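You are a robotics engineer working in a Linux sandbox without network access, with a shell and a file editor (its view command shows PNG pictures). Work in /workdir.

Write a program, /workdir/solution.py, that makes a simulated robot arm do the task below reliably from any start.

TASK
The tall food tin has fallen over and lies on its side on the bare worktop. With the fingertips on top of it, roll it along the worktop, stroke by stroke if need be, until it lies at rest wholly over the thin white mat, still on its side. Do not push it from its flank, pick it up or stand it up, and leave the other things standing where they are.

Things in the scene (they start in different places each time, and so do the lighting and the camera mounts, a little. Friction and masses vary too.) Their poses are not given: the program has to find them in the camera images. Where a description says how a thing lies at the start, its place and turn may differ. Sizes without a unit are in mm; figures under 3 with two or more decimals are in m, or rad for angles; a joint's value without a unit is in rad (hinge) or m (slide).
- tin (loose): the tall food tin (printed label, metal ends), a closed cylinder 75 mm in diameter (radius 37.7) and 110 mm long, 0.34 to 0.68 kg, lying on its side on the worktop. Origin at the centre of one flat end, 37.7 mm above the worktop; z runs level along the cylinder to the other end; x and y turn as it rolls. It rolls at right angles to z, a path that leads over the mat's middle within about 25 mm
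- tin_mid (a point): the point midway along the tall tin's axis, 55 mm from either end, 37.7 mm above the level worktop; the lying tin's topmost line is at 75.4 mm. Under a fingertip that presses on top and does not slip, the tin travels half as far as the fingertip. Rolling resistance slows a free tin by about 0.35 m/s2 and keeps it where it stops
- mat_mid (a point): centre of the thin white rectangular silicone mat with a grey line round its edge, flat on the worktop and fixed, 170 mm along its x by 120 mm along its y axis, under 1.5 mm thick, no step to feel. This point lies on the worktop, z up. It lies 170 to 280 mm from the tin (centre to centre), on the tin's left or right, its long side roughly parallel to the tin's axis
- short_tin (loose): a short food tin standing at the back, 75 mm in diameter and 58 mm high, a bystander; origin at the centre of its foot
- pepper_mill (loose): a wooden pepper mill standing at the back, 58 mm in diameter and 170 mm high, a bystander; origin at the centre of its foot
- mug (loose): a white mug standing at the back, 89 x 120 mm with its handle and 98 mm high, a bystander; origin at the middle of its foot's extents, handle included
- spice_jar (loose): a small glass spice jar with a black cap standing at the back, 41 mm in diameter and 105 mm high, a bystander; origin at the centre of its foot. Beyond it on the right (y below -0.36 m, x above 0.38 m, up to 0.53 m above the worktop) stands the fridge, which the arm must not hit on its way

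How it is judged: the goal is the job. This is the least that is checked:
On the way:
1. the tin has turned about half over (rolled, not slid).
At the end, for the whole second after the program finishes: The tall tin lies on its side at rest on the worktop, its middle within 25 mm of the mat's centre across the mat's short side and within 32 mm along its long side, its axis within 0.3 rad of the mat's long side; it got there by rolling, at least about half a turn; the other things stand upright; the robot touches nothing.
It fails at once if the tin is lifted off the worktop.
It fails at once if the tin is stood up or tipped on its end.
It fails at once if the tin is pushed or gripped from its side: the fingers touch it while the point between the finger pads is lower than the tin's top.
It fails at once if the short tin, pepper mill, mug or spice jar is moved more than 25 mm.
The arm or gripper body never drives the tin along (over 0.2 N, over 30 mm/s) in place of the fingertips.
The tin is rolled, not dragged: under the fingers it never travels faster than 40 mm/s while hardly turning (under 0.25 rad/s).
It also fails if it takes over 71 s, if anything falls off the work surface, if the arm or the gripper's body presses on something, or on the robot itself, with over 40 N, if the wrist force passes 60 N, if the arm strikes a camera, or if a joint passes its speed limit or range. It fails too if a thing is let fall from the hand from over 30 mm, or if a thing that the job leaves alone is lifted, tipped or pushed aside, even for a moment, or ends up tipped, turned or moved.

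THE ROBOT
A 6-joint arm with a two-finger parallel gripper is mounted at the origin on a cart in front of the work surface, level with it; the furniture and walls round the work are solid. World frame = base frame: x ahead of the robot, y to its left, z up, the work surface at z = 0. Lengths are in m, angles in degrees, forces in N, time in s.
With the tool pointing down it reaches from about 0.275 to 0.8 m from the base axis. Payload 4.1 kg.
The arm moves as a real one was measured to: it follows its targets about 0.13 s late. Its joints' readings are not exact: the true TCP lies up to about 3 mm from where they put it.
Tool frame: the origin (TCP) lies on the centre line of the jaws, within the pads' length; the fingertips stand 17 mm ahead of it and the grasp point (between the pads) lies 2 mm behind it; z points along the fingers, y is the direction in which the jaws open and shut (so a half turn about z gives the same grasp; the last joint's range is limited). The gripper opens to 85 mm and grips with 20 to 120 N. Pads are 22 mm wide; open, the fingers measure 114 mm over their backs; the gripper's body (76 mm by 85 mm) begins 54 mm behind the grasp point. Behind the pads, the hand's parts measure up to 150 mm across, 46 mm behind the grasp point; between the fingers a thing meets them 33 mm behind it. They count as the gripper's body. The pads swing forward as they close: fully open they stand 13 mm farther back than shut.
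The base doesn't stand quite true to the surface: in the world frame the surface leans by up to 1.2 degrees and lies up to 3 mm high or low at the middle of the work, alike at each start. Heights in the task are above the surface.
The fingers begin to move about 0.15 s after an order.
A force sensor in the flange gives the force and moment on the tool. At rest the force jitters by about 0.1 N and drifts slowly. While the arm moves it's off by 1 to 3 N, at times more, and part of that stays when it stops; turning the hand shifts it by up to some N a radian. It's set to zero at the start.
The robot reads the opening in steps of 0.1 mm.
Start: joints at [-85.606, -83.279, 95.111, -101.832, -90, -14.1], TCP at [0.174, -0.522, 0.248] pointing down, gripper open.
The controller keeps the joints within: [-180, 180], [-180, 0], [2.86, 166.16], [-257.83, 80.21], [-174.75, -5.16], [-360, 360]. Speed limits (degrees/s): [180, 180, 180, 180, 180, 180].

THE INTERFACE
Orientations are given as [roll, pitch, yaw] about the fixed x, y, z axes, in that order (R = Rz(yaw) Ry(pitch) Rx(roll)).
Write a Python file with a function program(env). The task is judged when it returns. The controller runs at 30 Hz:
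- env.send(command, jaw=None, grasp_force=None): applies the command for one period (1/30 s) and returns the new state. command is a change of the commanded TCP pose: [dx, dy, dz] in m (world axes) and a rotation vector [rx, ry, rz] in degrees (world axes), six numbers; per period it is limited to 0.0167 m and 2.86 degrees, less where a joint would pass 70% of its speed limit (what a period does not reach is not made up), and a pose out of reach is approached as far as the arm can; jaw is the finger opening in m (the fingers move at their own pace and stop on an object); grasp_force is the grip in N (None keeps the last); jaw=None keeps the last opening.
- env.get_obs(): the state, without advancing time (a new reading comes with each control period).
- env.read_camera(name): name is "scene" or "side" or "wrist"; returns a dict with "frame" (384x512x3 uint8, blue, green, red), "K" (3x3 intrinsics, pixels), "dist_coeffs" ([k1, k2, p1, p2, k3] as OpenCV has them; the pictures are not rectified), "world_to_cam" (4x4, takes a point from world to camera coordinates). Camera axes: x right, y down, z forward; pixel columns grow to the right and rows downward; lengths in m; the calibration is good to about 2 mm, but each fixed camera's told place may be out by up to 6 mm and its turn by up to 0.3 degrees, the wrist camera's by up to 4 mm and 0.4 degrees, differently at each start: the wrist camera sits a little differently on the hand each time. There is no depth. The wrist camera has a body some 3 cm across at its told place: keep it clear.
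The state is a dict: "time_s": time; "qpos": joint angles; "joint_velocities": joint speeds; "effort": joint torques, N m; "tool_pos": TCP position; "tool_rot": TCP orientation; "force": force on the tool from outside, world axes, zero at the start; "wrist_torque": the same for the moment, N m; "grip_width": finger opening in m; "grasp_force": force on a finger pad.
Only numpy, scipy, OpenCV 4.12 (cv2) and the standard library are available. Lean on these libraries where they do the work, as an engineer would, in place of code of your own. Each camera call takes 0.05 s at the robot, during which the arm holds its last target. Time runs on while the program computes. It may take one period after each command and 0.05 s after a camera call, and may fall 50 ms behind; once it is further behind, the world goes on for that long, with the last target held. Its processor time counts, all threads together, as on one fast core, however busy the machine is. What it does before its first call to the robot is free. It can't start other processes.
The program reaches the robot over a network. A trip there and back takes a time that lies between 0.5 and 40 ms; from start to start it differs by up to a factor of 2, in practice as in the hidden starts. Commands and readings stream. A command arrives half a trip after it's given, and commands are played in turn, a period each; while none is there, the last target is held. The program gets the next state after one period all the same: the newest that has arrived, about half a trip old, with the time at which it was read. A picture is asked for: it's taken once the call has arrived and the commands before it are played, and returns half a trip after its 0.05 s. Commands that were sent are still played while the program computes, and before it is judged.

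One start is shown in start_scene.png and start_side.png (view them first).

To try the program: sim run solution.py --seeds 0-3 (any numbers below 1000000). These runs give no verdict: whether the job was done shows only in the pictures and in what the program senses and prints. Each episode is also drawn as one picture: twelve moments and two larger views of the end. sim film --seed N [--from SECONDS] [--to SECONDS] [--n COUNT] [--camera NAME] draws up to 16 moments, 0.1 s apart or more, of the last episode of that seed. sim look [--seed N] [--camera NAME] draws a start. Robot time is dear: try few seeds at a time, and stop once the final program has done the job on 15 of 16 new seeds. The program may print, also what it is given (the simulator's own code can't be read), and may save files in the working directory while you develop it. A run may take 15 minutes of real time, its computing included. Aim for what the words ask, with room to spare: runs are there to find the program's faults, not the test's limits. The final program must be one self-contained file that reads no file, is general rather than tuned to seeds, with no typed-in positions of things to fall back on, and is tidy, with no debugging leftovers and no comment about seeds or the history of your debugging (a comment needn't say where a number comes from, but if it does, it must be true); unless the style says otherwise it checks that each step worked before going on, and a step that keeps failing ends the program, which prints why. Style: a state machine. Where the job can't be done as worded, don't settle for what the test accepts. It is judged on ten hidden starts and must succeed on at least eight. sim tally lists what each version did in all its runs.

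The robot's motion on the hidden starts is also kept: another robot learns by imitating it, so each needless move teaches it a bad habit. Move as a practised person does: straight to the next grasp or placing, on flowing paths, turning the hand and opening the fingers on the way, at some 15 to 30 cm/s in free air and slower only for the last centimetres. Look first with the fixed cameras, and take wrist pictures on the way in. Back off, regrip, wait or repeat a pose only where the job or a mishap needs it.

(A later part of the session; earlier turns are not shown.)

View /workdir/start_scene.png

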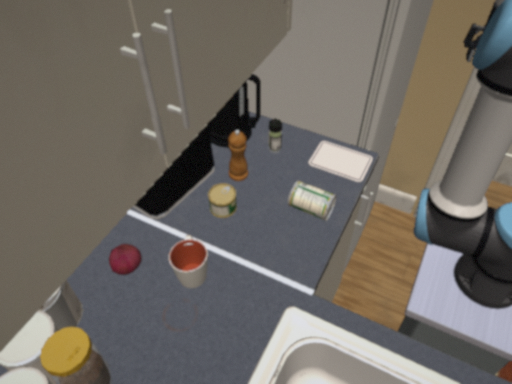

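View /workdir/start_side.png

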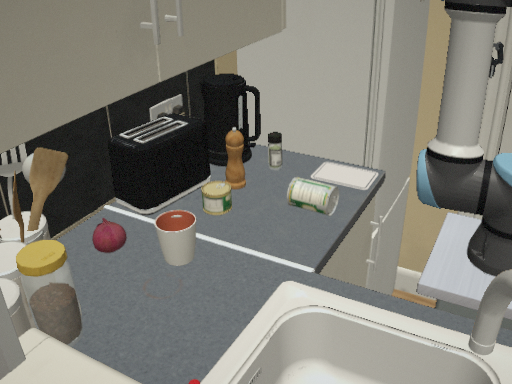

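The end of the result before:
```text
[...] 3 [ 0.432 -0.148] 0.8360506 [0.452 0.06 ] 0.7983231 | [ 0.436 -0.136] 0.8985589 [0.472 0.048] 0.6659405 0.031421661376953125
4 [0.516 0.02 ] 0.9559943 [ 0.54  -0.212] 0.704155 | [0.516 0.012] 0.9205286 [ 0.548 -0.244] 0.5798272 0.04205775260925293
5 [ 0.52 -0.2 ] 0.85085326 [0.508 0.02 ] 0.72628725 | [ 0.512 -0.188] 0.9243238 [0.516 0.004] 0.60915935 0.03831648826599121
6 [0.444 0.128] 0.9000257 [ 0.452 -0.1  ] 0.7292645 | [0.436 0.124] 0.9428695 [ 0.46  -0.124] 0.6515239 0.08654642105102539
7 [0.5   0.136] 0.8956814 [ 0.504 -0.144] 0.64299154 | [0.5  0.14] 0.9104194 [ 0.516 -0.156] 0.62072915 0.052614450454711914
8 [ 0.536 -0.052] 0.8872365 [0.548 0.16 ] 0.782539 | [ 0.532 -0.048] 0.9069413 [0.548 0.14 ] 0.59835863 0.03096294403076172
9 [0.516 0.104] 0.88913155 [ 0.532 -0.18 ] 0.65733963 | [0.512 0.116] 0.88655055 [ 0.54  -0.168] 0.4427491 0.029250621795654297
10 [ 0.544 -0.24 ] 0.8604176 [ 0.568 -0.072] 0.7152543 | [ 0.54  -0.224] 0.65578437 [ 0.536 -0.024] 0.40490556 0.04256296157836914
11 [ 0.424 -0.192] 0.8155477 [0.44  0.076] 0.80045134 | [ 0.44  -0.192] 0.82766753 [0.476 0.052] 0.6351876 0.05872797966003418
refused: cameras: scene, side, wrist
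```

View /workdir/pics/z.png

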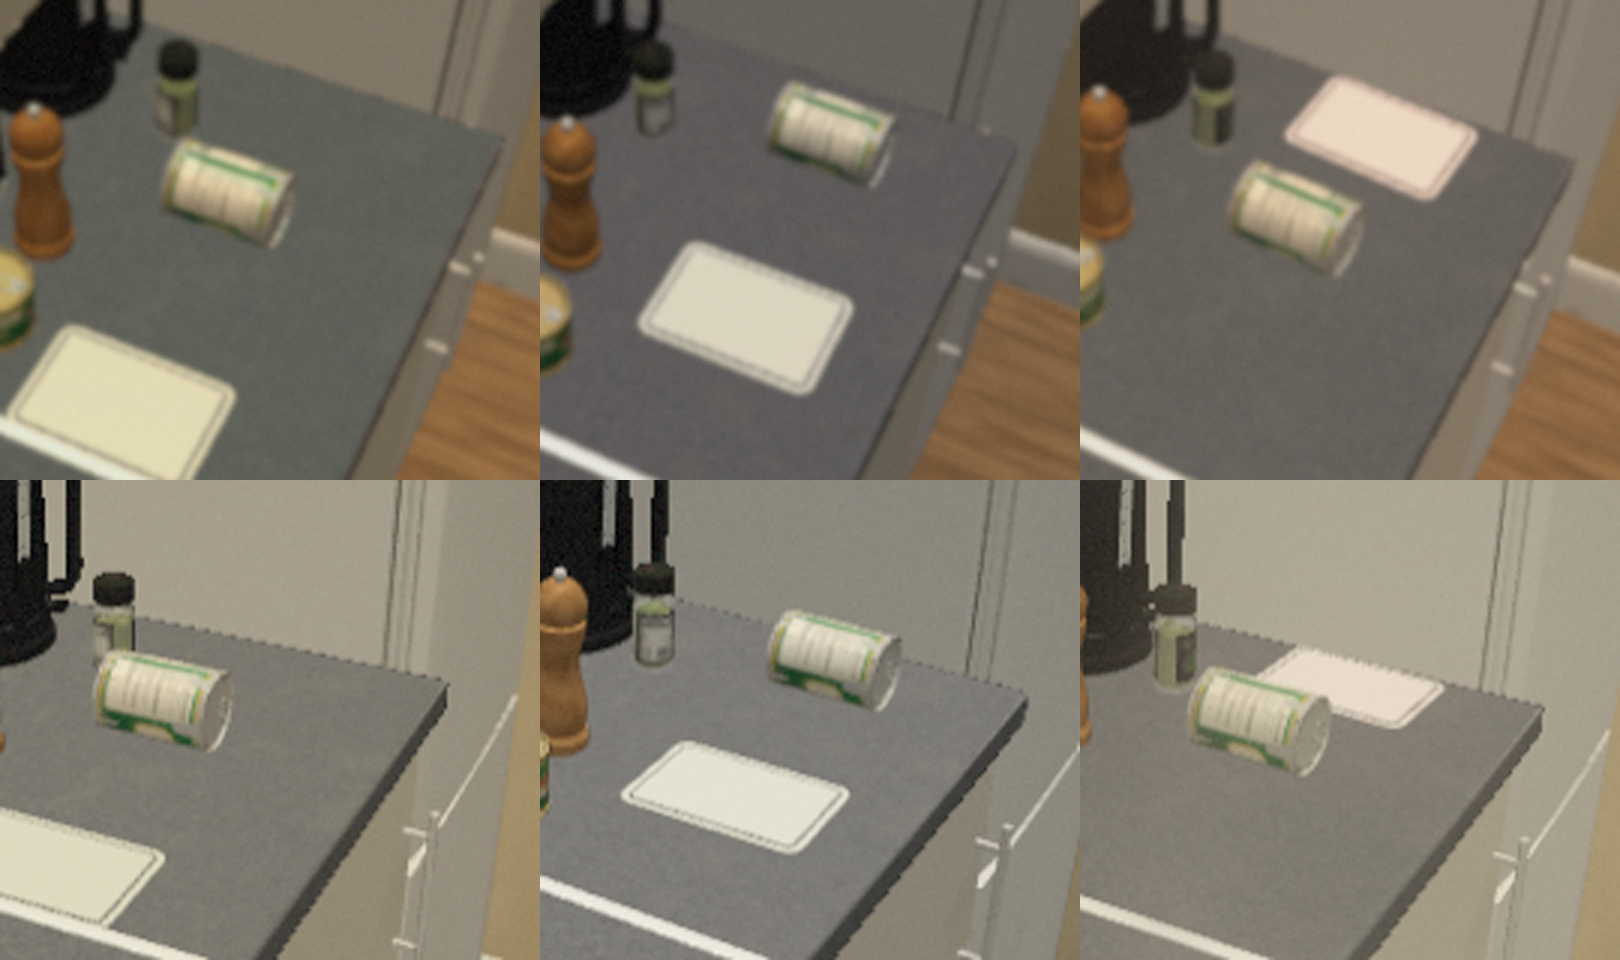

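```bash
cd /workdir; (cat dev/vis.py; cat <<'E'
import pickle
from scipy.spatial.transform import Rotation as Rot
def program(env):
    mat,_,tin,_=coarse(View(env.read_camera('scene')))
    o=env.get_obs(); S=dict(p=np.array(o['tool_pos']),yaw=o['tool_rot'][2]); log=[]; pics=[]
    def step(p,yaw,jaw=None):
        o=env.send([*(p-S['p']),0,0,yaw-S['yaw']],jaw=jaw); S['p']=p.copy(); S['yaw']=yaw
        log.append([o['time_s'],*p,*o['tool_pos'],*o['force'],*o['wrist_torque'],o['grip_width']]); return o
    def move(p,yaw,T,c=None,jaw=None):
        a=S['p'].copy(); y0=S['yaw']; p=np.array(p); c=(a+p)/2 if c is None else np.array(c)
        for u in np.linspace(0,1,int(T*30)+1)[1:]:
            s=u**3*(10-15*u+6*u*u); step((1-s)**2*a+2*s*(1-s)*c+s*s*p,y0+(yaw-y0)*s,jaw)
    def pic():
        for _ in range(8): o=step(S['p'],S['yaw'])
        pics.append((o,env.read_camera('wrist')))
    move([*tin,0.22],0,3.5,[0.25,-0.15,0.25],jaw=0.0); pic()
    move([*tin,0.15],0,.7); pic()
    move([*tin,0.11],0,.7); pic()
    move([*tin,0.11],-90,2); pic()
    move([*tin,0.11],0,2); 
    move([*tin,0.102],0,.5); pic()
    f0=env.get_obs()['force'][2]
    for _ in range(200):
        o=step(S['p']-[0,0,0.0001],0)
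        if o['force'][2]-f0>15: break
    pic(); pic()
    for _ in range(40): step(S['p']+[0,0,0.0001],0)
    move([*tin,0.11],0,.7)
    pickle.dump((np.array(log),pics),open('/workdir/data/e1.pkl','wb'))
E
) > dev/e1.py; sim run dev/e1.py --seeds 2; python3 - <<'E'
import pickle,numpy as np,cv2
np.set_printoptions(precision=2,suppress=True,linewidth=200,threshold=99999)
L,P=pickle.load(open('data/e1.pkl','rb'))
L[:,1:7]*=1000;L[:,-1]*=1000
print(L[:330:8]);print(L[-170::2])
im=[p[1]['frame'] for p in P][:6]
cv2.imwrite('pics/w.png',np.vstack([np.hstack(im[:3]),np.hstack(im[3:])]))
E
python3 -c "import matplotlib; print(matplotlib.__version__)"
```

View /workdir/pics/w.png

```text
seed 2: ran (19.46 s)
  peaks (forces smoothed over 0.04 s; joint_speed as a share of its limit): {'wrist_N': 19.03, 'joint_speed': 0.46}
seed 2 drawn, picture: /workdir/pics/film_13_2.png
1 run
[[   0.09  174.48 -521.57  248.31  174.47 -521.58  248.31    0.02    0.38   -0.09   -0.      0.01    0.     85.4 ]
 [   0.36  175.32 -517.48  248.33  174.71 -520.4   248.29   -0.05   -0.82   -0.16   -0.02    0.      0.01   67.49]
 [   0.62  179.59 -497.33  248.39  177.14 -508.65  248.32    0.51    0.01    0.42   -0.05    0.02    0.01   26.94]
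 [   0.89  189.5  -454.66  248.35  184.29 -476.71  248.41    1.22   -2.05    1.05   -0.04    0.02    0.01    0.  ]
 [   1.16  206.92 -389.88  247.87  198.21 -421.91  248.32   -0.94   -1.5     0.77   -0.04    0.01   -0.      0.  ]
 [   1.43  233.24 -308.46  246.45  220.58 -347.57  247.51    0.4    -2.46   -2.35   -0.02    0.02    0.01    0.  ]
 [   1.69  268.65 -218.83  243.72  252.18 -261.01  245.36    0.32   -1.01   -1.33   -0.01    0.01   -0.      0.  ]
 [   1.96  311.35 -130.12  239.61  291.91 -171.34  241.76   -1.57    0.06    0.8     0.01    0.01   -0.      0.  ]
 [   2.23  357.33  -50.38  234.53  336.57  -87.06  237.1    -0.48    2.09   -1.38    0.03   -0.01    0.      0.  ]
 [   2.49  400.98   14.55  229.26  381.51  -14.82  231.92   -0.99    1.03   -0.09    0.05   -0.03   -0.01    0.  ]
 [   2.76  436.49   61.44  224.72  421.06   40.88  226.9     0.07    3.26   -2.49    0.04   -0.02   -0.01    0.  ]
 [   3.02  459.78   89.79  221.64  450.16   78.02  222.98    0.24    0.26   -0.72    0.04   -0.04   -0.01    0.  ]
 [   3.29  470.26  102.    220.24  466.4    97.51  220.73    0.5     0.56   -0.43    0.02   -0.04   -0.01    0.  ]
 [   3.56  472.    104.    220.    471.59  103.56  220.02   -0.12    0.68    0.02   -0.     -0.02   -0.      0.  ]
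 [   3.83  472.    104.    220.    471.99  104.    219.99   -0.26    0.58    0.72   -0.02   -0.     -0.02    0.  ]
 [   4.15  472.    104.    200.04  472.18  104.    214.28   -1.39    1.11    1.15   -0.     -0.02   -0.02    0.  ]
 [   4.42  472.    104.    156.4   472.17  103.99  174.48   -2.06    0.54   -0.21   -0.02   -0.01   -0.01    0.  ]
 [   4.68  472.    104.    150.    471.9   104.    150.94   -0.34    0.48    0.57   -0.02   -0.     -0.01    0.  ]
 [   5.01  472.    104.    149.07  472.    104.    149.97    0.65    1.      0.12   -0.02   -0.      0.      0.  ]
 [   5.28  472.    104.    128.22  472.15  104.    140.04    0.19    1.58    1.13   -0.03    0.     -0.02    0.  ]
 [   5.54  472.    104.    110.3   471.93  104.    115.91   -1.53    1.22    0.41   -0.02   -0.     -0.      0.  ]
 [   5.81  472.    104.    110.    471.97  104.01  110.09   -0.18    1.05    0.92   -0.03   -0.      0.      0.  ]
 [   6.14  472.    104.    110.    472.    104.    109.99   -0.41    1.1     0.91   -0.02   -0.01   -0.01    0.  ]
 [   6.41  472.    104.    110.    472.    104.    110.     -0.44    1.05   -0.05   -0.01    0.     -0.01    0.  ]
 [   6.67  472.    104.    110.    472.    104.    110.     -0.17    0.61   -0.82   -0.01    0.01    0.01    0.  ]
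 [   6.94  472.    104.    110.    471.99  104.    109.99    0.86    1.25    1.2    -0.01   -0.     -0.01    0.  ]
 [   7.21  472.    104.    110.    472.    104.    110.      0.59    0.29    0.94   -0.01    0.01   -0.      0.  ]
 [   7.47  472.    104.    110.    472.    104.    110.     -0.1    -1.26    0.8     0.      0.      0.      0.  ]
 [   7.74  472.    104.    110.    471.99  104.01  109.99   -0.04   -0.75    0.04    0.      0.      0.      0.  ]
 [   8.01  472.    104.    110.    472.    104.    110.      0.08   -1.05    0.83    0.01    0.02    0.02    0.  ]
 [   8.33  472.    104.    110.    472.    104.    110.     -0.38   -1.04    0.35    0.02    0.01    0.02    0.  ]
 [   8.6   472.    104.    110.    471.99  104.    109.99    0.25   -1.18   -0.22    0.      0.      0.01    0.  ]
 [   8.87  472.    104.    110.    471.99  104.    109.99   -0.03   -0.24    1.22   -0.     -0.      0.      0.  ]
 [   9.13  472.    104.    110.    471.99  104.    109.99   -0.15   -1.89   -0.96    0.01    0.      0.01    0.  ]
 [   9.4   472.    104.    110.    472.    104.    110.      0.36    0.85    0.99   -0.     -0.01    0.01    0.  ]
 [   9.67  472.    104.    110.    472.    104.01  110.      0.55    1.59    0.39   -0.01   -0.01   -0.01    0.  ]
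 [   9.93  472.    104.    110.    472.    104.    110.     -0.4     0.17    0.02   -0.02    0.     -0.01    0.  ]
 [  10.2   472.    104.    110.    471.99  104.    109.99   -0.42    0.72    0.43   -0.01   -0.     -0.01    0.  ]
 [  10.47  472.    104.    107.46  472.02  104.01  109.52   -0.57    0.97    0.05   -0.01   -0.     -0.01    0.  ]
 [  10.73  472.    104.    102.02  471.97  104.    103.68   -0.04    1.62   -0.19   -0.01   -0.      0.01    0.  ]
 [  11.    472.    104.    102.    471.99  104.    102.01    0.02    0.71    0.02   -0.01    0.      0.      0.  ]
 [  11.32  472.    104.    101.3   472.    104.    101.66   -0.42    0.35    0.5    -0.02    0.01   -0.01    0.  ]]
[[ 12.39 472.   104.    98.1  471.99 104.01  98.47   0.23   0.92   0.57  -0.02  -0.01   0.     0.  ]
 [ 12.46 472.   104.    97.9  471.99 104.    98.27   0.78   0.76   0.36  -0.02   0.     0.     0.  ]
 [ 12.53 472.   104.    97.7  472.   104.    98.07   0.5    0.57   0.33  -0.02   0.     0.     0.  ]
 [ 12.59 472.   104.    97.5  471.99 104.    97.87  -0.11   0.55  -0.05  -0.02  -0.    -0.     0.  ]
 [ 12.66 472.   104.    97.3  472.   104.    97.67  -0.05   0.69   0.59  -0.01  -0.     0.     0.  ]
 [ 12.72 472.   104.    97.1  472.   104.    97.47   0.43   0.49   0.62  -0.01  -0.    -0.     0.  ]
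 [ 12.79 472.   104.    96.9  471.99 104.    97.27  -0.35   0.91   0.36  -0.01   0.     0.     0.  ]
 [ 12.86 472.   104.    96.7  472.   104.    97.07  -0.34   0.79   0.5   -0.02  -0.01  -0.01   0.  ]
 [ 12.93 472.   104.    96.5  471.99 104.01  96.87  -0.51   0.74   0.64  -0.01  -0.01  -0.01   0.  ]
 [ 12.99 472.   104.    96.3  471.99 104.    96.66  -0.13   0.72   0.76  -0.03  -0.    -0.01   0.  ]
 [ 13.06 472.   104.    96.1  472.   104.    96.47   0.09   0.92   0.2   -0.01  -0.01   0.01   0.  ]
 [ 13.12 472.   104.    95.9  471.99 104.    96.26  -0.17   1.18   0.56  -0.02   0.01  -0.01   0.  ]
 [ 13.19 472.   104.    95.7  471.99 104.    96.07  -0.43   0.52   0.09  -0.01  -0.01   0.     0.  ]
 [ 13.26 472.   104.    95.5  472.   104.01  95.87  -0.54   1.37   0.74  -0.02   0.    -0.01   0.  ]
 [ 13.32 472.   104.    95.3  472.   104.    95.67  -0.34   0.92   0.54  -0.03  -0.01  -0.01   0.  ]
 [ 13.39 472.   104.    95.1  471.99 104.    95.47  -0.24   1.03   0.62  -0.01  -0.    -0.01   0.  ]
 [ 13.46 472.   104.    94.9  471.99 104.    95.27  -0.62   0.49   0.59  -0.01   0.    -0.     0.  ]
 [ 13.53 472.   104.    94.7  471.99 104.01  95.07  -0.51   0.94   0.66  -0.01  -0.01  -0.01   0.  ]
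 [ 13.59 472.   104.    94.5  471.99 104.    94.87  -1.17   0.5    0.12  -0.01  -0.    -0.01   0.  ]
 [ 13.66 472.   104.    94.3  471.99 104.    94.67   0.06   1.47   0.41  -0.01  -0.01  -0.02   0.  ]
 [ 13.72 472.   104.    94.1  471.99 104.    94.47  -0.22   1.16  -0.21  -0.01  -0.    -0.01   0.  ]
 [ 13.79 472.   104.    93.9  471.99 104.    94.27   0.11   0.66  -0.3   -0.01  -0.01   0.01   0.  ]
 [ 13.86 472.   104.    93.7  471.99 104.    94.07   0.39   0.69  -0.2   -0.01   0.01   0.01   0.  ]
 [ 13.93 472.   104.    93.5  472.   104.    93.87   0.75   1.49  -0.1   -0.01  -0.     0.     0.  ]
 [ 13.99 472.   104.    93.3  471.99 104.    93.67   0.2    1.52  -0.12  -0.01  -0.01  -0.     0.  ]
 [ 14.06 472.   104.    93.1  472.   104.    93.47   0.17   0.92  -0.1    0.    -0.     0.     0.  ]
 [ 14.12 472.   104.    92.9  471.99 104.01  93.27   0.11   1.12  -0.57  -0.    -0.     0.     0.  ]
 [ 14.19 472.   104.    92.7  472.   104.    93.08   0.19   1.45   0.34  -0.02  -0.     0.01   0.  ]
 [ 14.26 472.   104.    92.5  472.   104.    92.87   0.42   1.37  -0.01  -0.     0.01  -0.     0.  ]
 [ 14.32 472.   104.    92.3  471.99 104.    92.67   0.32   1.97  -0.3   -0.01   0.     0.     0.  ]
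 [ 14.39 472.   104.    92.1  471.99 104.    92.47   0.27   1.26   0.31  -0.02  -0.     0.     0.  ]
 [ 14.46 472.   104.    91.9  471.99 104.    92.27   0.2    1.89   0.19  -0.02   0.    -0.     0.  ]
 [ 14.53 472.   104.    91.7  471.99 104.01  92.07  -0.09   1.74  -0.16  -0.02   0.01   0.     0.  ]
 [ 14.59 472.   104.    91.5  471.99 104.    91.86   0.16   2.01   0.4   -0.01   0.    -0.     0.  ]
 [ 14.66 472.   104.    91.3  472.   104.    91.67   0.69   2.18   0.55  -0.01  -0.     0.01   0.  ]
 [ 14.72 472.   104.    91.1  472.   104.    91.47   0.39   1.32   0.33  -0.01  -0.    -0.     0.  ]
 [ 14.79 472.   104.    90.9  472.   104.    91.27  -0.25   1.13   0.03  -0.01   0.     0.     0.  ]
 [ 14.86 472.   104.    90.7  471.99 104.    91.07  -0.32   1.75   0.1   -0.01  -0.    -0.01   0.  ]
 [ 14.93 472.   104.    90.5  472.   104.    90.87  -0.39   1.52  -0.13  -0.01   0.    -0.     0.  ]
 [ 14.99 472.   104.    90.3  472.   104.    90.67  -0.3    1.49   0.25  -0.02  -0.01  -0.     0.  ]
 [ 15.06 472.   104.    90.1  471.99 104.01  90.47  -0.43   1.81   0.33  -0.01  -0.    -0.01   0.  ]
 [ 15.12 472.   104.    89.9  472.01 104.01  90.29  -0.86   1.93   1.54  -0.02   0.07  -0.     0.  ]
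 [ 15.19 472.   104.    89.7  472.05 104.01  90.16  -2.21   1.9    4.04   0.02   0.38  -0.03  -0.  ]
 [ 15.26 472.   104.    89.5  472.08 104.04  90.07  -3.44   2.35   6.91   0.07   0.74  -0.02  -0.  ]
 [ 15.32 472.   104.    89.3  472.12 104.05  89.99  -4.46   2.81  10.21   0.12   1.11  -0.03  -0.  ]
 [ 15.39 472.   104.    89.1  472.15 104.07  89.91  -5.77   2.73  13.08   0.18   1.5   -0.04  -0.  ]
 [ 15.46 472.   104.    88.9  472.18 104.1   89.83  -7.15   3.2   16.02   0.24   1.88  -0.04  -0.  ]
 [ 15.53 472.   104.    88.9  472.3  104.11  89.79  -6.7    3.12  17.66   0.23   1.73  -0.03  -0.  ]
 [ 15.59 472.   104.    88.9  472.36 104.1   89.76  -7.13   3.34  18.6    0.25   1.8   -0.05  -0.  ]
 [ 15.66 472.   104.    88.9  472.38 104.11  89.76  -7.16   3.29  18.44   0.25   1.8   -0.04  -0.  ]
 [ 15.72 472.   104.    88.9  472.38 104.11  89.76  -7.27   3.09  18.67   0.26   1.82  -0.04  -0.  ]
 [ 15.86 472.   104.    88.9  472.38 104.11  89.75  -7.32   3.38  18.66   0.26   1.81  -0.04  -0.  ]
 [ 15.93 472.   104.    88.9  472.38 104.12  89.75  -7.16   2.88  18.83   0.26   1.81  -0.04  -0.  ]
 [ 15.99 472.   104.    88.9  472.37 104.12  89.75  -7.29   3.31  18.65   0.25   1.82  -0.04  -0.  ]
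 [ 16.06 472.   104.    88.9  472.37 104.11  89.75  -7.14   3.49  18.86   0.25   1.81  -0.05  -0.  ]
 [ 16.18 472.   104.    89.1  472.38 104.11  89.77  -6.92   3.15  18.36   0.26   1.78  -0.03  -0.  ]
 [ 16.25 472.   104.    89.3  472.37 104.11  89.82  -6.08   3.23  16.28   0.24   1.55  -0.04  -0.  ]
 [ 16.32 472.   104.    89.5  472.33 104.09  89.88  -4.8    2.84  13.52   0.18   1.21  -0.04  -0.  ]
 [ 16.38 472.   104.    89.7  472.29 104.07  89.95  -3.81   2.57  10.8    0.13   0.88  -0.02  -0.  ]
 [ 16.45 472.   104.    89.9  472.26 104.05  90.03  -2.31   2.37   7.73   0.07   0.57  -0.01  -0.  ]
 [ 16.52 472.   104.    90.1  472.2  104.03  90.1   -0.99   1.97   5.36   0.03   0.28  -0.01  -0.  ]
 [ 16.58 472.   104.    90.3  472.17 104.02  90.2   -0.25   2.04   3.11  -0.     0.01  -0.01  -0.  ]
 [ 16.65 472.   104.    90.5  472.12 104.    90.29   0.23   1.74   1.26  -0.04  -0.14   0.    -0.  ]
 [ 16.72 472.   104.    90.7  472.04 104.    90.39   0.02   1.53   0.28  -0.02  -0.    -0.01   0.  ]
 [ 16.78 472.   104.    90.9  471.99 104.    90.53  -0.51   0.93  -0.05  -0.02  -0.01  -0.01   0.  ]
 [ 16.85 472.   104.    91.1  471.99 104.    90.73  -0.23   1.07   0.19  -0.02  -0.01  -0.01   0.  ]
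 [ 16.92 472.   104.    91.3  472.   104.    90.93  -0.12   0.8    0.41  -0.01   0.    -0.02   0.  ]
 [ 16.98 472.   104.    91.5  471.99 104.    91.12  -0.27   1.23  -0.45  -0.01   0.    -0.01   0.  ]
 [ 17.05 472.   104.    91.7  471.99 104.    91.32  -0.3    1.05  -0.34  -0.    -0.     0.     0.  ]
 [ 17.12 472.   104.    91.9  471.99 104.    91.52  -0.08   1.69  -0.28  -0.    -0.01  -0.01   0.  ]
 [ 17.18 472.   104.    92.1  471.99 104.01  91.72  -0.96   1.01  -0.65   0.    -0.    -0.01   0.  ]
 [ 17.25 472.   104.    92.3  471.99 104.01  91.92  -0.19   1.25  -0.68  -0.     0.    -0.01   0.  ]
 [ 17.32 472.   104.    92.5  471.99 104.    92.12  -0.42   1.44  -0.47  -0.    -0.    -0.01   0.  ]
 [ 17.38 472.   104.    92.7  471.99 104.    92.32  -0.68   1.56  -0.55  -0.     0.    -0.01   0.  ]
 [ 17.45 472.   104.    92.9  471.99 104.    92.51  -0.19   1.46  -0.96  -0.    -0.01  -0.     0.  ]
 [ 17.52 472.   104.    93.03 471.99 104.    92.72  -0.05   1.13  -0.51   0.    -0.01  -0.     0.  ]
 [ 17.58 472.   104.    93.77 471.99 104.01  92.89  -0.17   0.95  -0.58  -0.    -0.01  -0.01   0.  ]
 [ 17.65 472.   104.    95.37 471.97 104.    93.3    0.17   0.96  -0.66   0.01  -0.01  -0.01   0.  ]
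 [ 17.72 472.   104.    97.77 471.94 104.01  94.28  -0.2    0.98  -0.88  -0.    -0.    -0.01   0.  ]
 [ 17.78 472.   104.   100.69 471.94 104.    96.01  -1.34   1.46  -0.73  -0.02  -0.02  -0.03   0.  ]
 [ 17.85 472.   104.   103.71 471.95 104.01  98.4   -0.29   1.17  -0.1    0.01  -0.01   0.     0.  ]
 [ 17.92 472.   104.   106.41 471.98 104.   101.19  -0.14   0.37  -0.5    0.    -0.01   0.     0.  ]
 [ 17.98 472.   104.   108.44 472.01 104.   104.    -0.44   2.09   0.17  -0.01   0.01  -0.01   0.  ]
 [ 18.05 472.   104.   109.6  472.03 104.01 106.45   0.26   0.94   0.4   -0.    -0.01   0.     0.  ]
 [ 18.12 472.   104.   109.98 472.06 104.   108.28   0.23   1.87  -0.2   -0.    -0.    -0.01   0.  ]]
Traceback (most recent call last):
  File "<string>", line 1, in <module>
    import matplotlib; print(matplotlib.__version__)
    ^^^^^^^^^^^^^^^^^
ModuleNotFoundError: No module named 'matplotlib'
```

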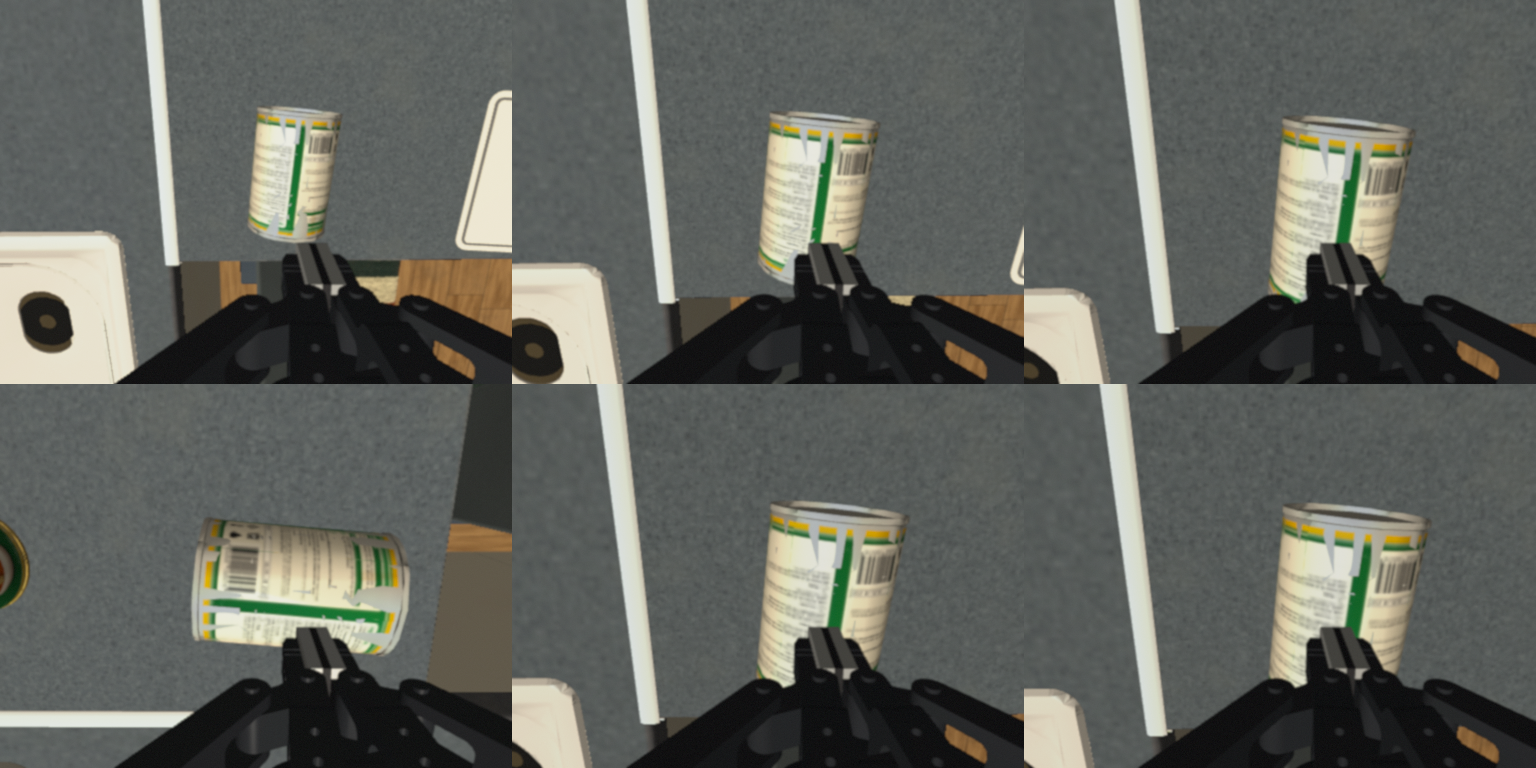

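```bash
cd /workdir; cat > dev/kin.py <<'E'
import numpy as np
from scipy.optimize import least_squares
from scipy.spatial.transform import Rotation as Rot
d=[0.1625,0,0,0.1333,0.0997,0.0996];a=[0,-0.425,-0.3922,0,0,0];al=[np.pi/2,0,0,np.pi/2,-np.pi/2,0]
def frames(q):
    T=np.diag([-1,-1,1,1.]);out=[T]
    for i in range(6):
        c,s,ca,sa=np.cos(q[i]),np.sin(q[i]),np.cos(al[i]),np.sin(al[i])
        T=T@np.array([[c,-s*ca,s*sa,a[i]*c],[s,c*ca,-c*sa,a[i]*s],[0,sa,ca,d[i]],[0,0,0,1]]);out.append(T)
    return out
q0=np.radians([-85.606,-83.279,95.111,-101.832,-90,-14.1])
T0=np.eye(4);T0[:3,:3]=Rot.from_euler('xyz',[180,0,-71.505],degrees=True).as_matrix();T0[:3,3]=[0.17448,-0.52157,0.24831]
TOOL=np.linalg.inv(frames(q0)[-1])@T0
def ik(p,R,q):
    def f(q):
        T=frames(q)[-1]@TOOL
        return np.r_[T[:3,3]-p,0.3*Rot.from_matrix(T[:3,:3]@R.T).as_rotvec()]
    return least_squares(f,q).x
def clear(q):
    F=frames(q);o=[f[:3,3] for f in F];n=F[1][:3,2];T=F[-1]@TOOL
    n=n*np.sign(n@(o[4]-o[3]))
    tp=lambda v:T[:3,:3]@v+T[:3,3]
    caps={'elbow':(o[2],o[2]+0.15*n,0.06),'fore':(o[2],o[3],0.045),'w1':(o[3]-0.015*n,o[4],0.042),'w2':(o[4],o[5],0.045),'w3':(o[5],tp([0,0,-0.06]),0.045),
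      'hand':(tp([0,-0.06,-0.048]),tp([0,0.06,-0.048]),0.02),'cam':(tp([0.074,-0.025,-0.126]),tp([0.074,-0.025,-0.126]),0.025)}
    r={}
    for k,(A,B,rad) in caps.items():
        P=np.linspace(A,B,20)
        r[k]=round(1000*(np.linalg.norm(np.maximum(np.c_[0.38-P[:,0],P[:,1]+0.36,P[:,2]-0.53],0),axis=1).min()-rad))
    return r
if __name__=='__main__':
    np.set_printoptions(precision=4,suppress=True);print(TOOL)
    for lean in (0,10,15,20):
      for p in ([0.58,-0.275,0.09],[0.55,-0.275,0.09],[0.5,-0.275,0.09],[0.42,-0.275,0.09],[0.42,0,0.09],[0.58,-0.275,0.17]):
        R=Rot.from_euler('xyz',[180,-lean,0],degrees=True).as_matrix()
        q=ik(np.array(p),R,np.radians([-30,-80,110,-110,-90,-30]));print(lean,p,np.degrees(q).round(),clear(q))
E
python3 dev/kin.py
```

```text
[[-0.      1.      0.     -0.0007]
 [-1.     -0.     -0.     -0.0003]
 [-0.     -0.      1.      0.1563]
 [ 0.      0.      0.      1.    ]]
0 [0.58, -0.275, 0.09] [ -37.  -64.   94. -120.  -90.  -37.] {'elbow': 276, 'fore': -6, 'w1': -15, 'w2': 39, 'w3': 39, 'hand': 5, 'cam': 85}
0 [0.55, -0.275, 0.09] [ -39.  -67.   99. -122.  -90.  -39.] {'elbow': 297, 'fore': -1, 'w1': -10, 'w2': 39, 'w3': 39, 'hand': 5, 'cam': 85}
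0 [0.5, -0.275, 0.09] [ -42.  -72.  106. -124.  -90.  -42.] {'elbow': 334, 'fore': 24, 'w1': 26, 'w2': 39, 'w3': 39, 'hand': 5, 'cam': 85}
0 [0.42, -0.275, 0.09] [ -49.  -80.  117. -127.  -90.  -49.] {'elbow': 393, 'fore': 100, 'w1': 95, 'w2': 39, 'w3': 39, 'hand': 5, 'cam': 85}
0 [0.42, 0, 0.09] [ -19.  -91.  129. -128.  -90.  -19.] {'elbow': 476, 'fore': 237, 'w1': 229, 'w2': 314, 'w3': 314, 'hand': 280, 'cam': 360}
0 [0.58, -0.275, 0.17] [ -37.  -68.   88. -110.  -90.  -37.] {'elbow': 307, 'fore': -6, 'w1': -15, 'w2': 39, 'w3': 39, 'hand': 5, 'cam': 85}
10 [0.58, -0.275, 0.09] [ -40.  -67.  102. -133.  -84.  -40.] {'elbow': 298, 'fore': 1, 'w1': -4, 'w2': 39, 'w3': 39, 'hand': 5, 'cam': 85}
10 [0.55, -0.275, 0.09] [ -42.  -70.  106. -134.  -83.  -42.] {'elbow': 319, 'fore': 19, 'w1': 20, 'w2': 39, 'w3': 39, 'hand': 5, 'cam': 85}
10 [0.5, -0.275, 0.09] [ -46.  -75.  114. -135.  -83.  -45.] {'elbow': 356, 'fore': 64, 'w1': 65, 'w2': 39, 'w3': 39, 'hand': 5, 'cam': 85}
10 [0.42, -0.275, 0.09] [ -53.  -84.  124. -136.  -82.  -53.] {'elbow': 412, 'fore': 145, 'w1': 127, 'w2': 39, 'w3': 39, 'hand': 5, 'cam': 85}
10 [0.42, 0, 0.09] [ -21.  -96.  137. -141.  -86.  -21.] {'elbow': 505, 'fore': 261, 'w1': 254, 'w2': 314, 'w3': 314, 'hand': 280, 'cam': 360}
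10 [0.58, -0.275, 0.17] [ -40.  -72.   96. -122.  -84.  -40.] {'elbow': 336, 'fore': 1, 'w1': -4, 'w2': 39, 'w3': 39, 'hand': 5, 'cam': 85}
15 [0.58, -0.275, 0.09] [ -41.  -68.  106. -139.  -80.  -40.] {'elbow': 306, 'fore': 12, 'w1': 12, 'w2': 39, 'w3': 39, 'hand': 5, 'cam': 85}
15 [0.55, -0.275, 0.09] [ -44.  -71.  110. -140.  -80.  -43.] {'elbow': 327, 'fore': 36, 'w1': 39, 'w2': 39, 'w3': 39, 'hand': 5, 'cam': 85}
15 [0.5, -0.275, 0.09] [ -47.  -76.  117. -141.  -79.  -46.] {'elbow': 364, 'fore': 84, 'w1': 82, 'w2': 39, 'w3': 39, 'hand': 5, 'cam': 85}
15 [0.42, -0.275, 0.09] [ -55.  -85.  127. -141.  -78.  -54.] {'elbow': 417, 'fore': 167, 'w1': 141, 'w2': 43, 'w3': 40, 'hand': 5, 'cam': 85}
15 [0.42, 0, 0.09] [ -22.  -97.  141. -148.  -84.  -22.] {'elbow': 515, 'fore': 274, 'w1': 269, 'w2': 315, 'w3': 315, 'hand': 280, 'cam': 360}
15 [0.58, -0.275, 0.17] [ -41.  -74.  100. -128.  -80.  -40.] {'elbow': 348, 'fore': 12, 'w1': 12, 'w2': 39, 'w3': 39, 'hand': 5, 'cam': 85}
20 [0.58, -0.275, 0.09] [ -43.  -69.  109. -145.  -77.  -41.] {'elbow': 311, 'fore': 27, 'w1': 30, 'w2': 39, 'w3': 39, 'hand': 5, 'cam': 85}
20 [0.55, -0.275, 0.09] [ -45.  -72.  114. -146.  -76.  -43.] {'elbow': 333, 'fore': 55, 'w1': 56, 'w2': 39, 'w3': 39, 'hand': 5, 'cam': 85}
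20 [0.5, -0.275, 0.09] [ -49.  -77.  120. -147.  -75.  -48.] {'elbow': 368, 'fore': 105, 'w1': 98, 'w2': 39, 'w3': 39, 'hand': 5, 'cam': 85}
20 [0.42, -0.275, 0.09] [ -58.  -86.  130. -146.  -73.  -56.] {'elbow': 418, 'fore': 188, 'w1': 153, 'w2': 52, 'w3': 40, 'hand': 5, 'cam': 85}
20 [0.42, 0, 0.09] [ -24.  -98.  145. -155.  -82.  -22.] {'elbow': 523, 'fore': 289, 'w1': 284, 'w2': 317, 'w3': 315, 'hand': 280, 'cam': 360}
20 [0.58, -0.275, 0.17] [ -43.  -75.  104. -134.  -77.  -41.] {'elbow': 358, 'fore': 27, 'w1': 30, 'w2': 39, 'w3': 39, 'hand': 5, 'cam': 85}
```

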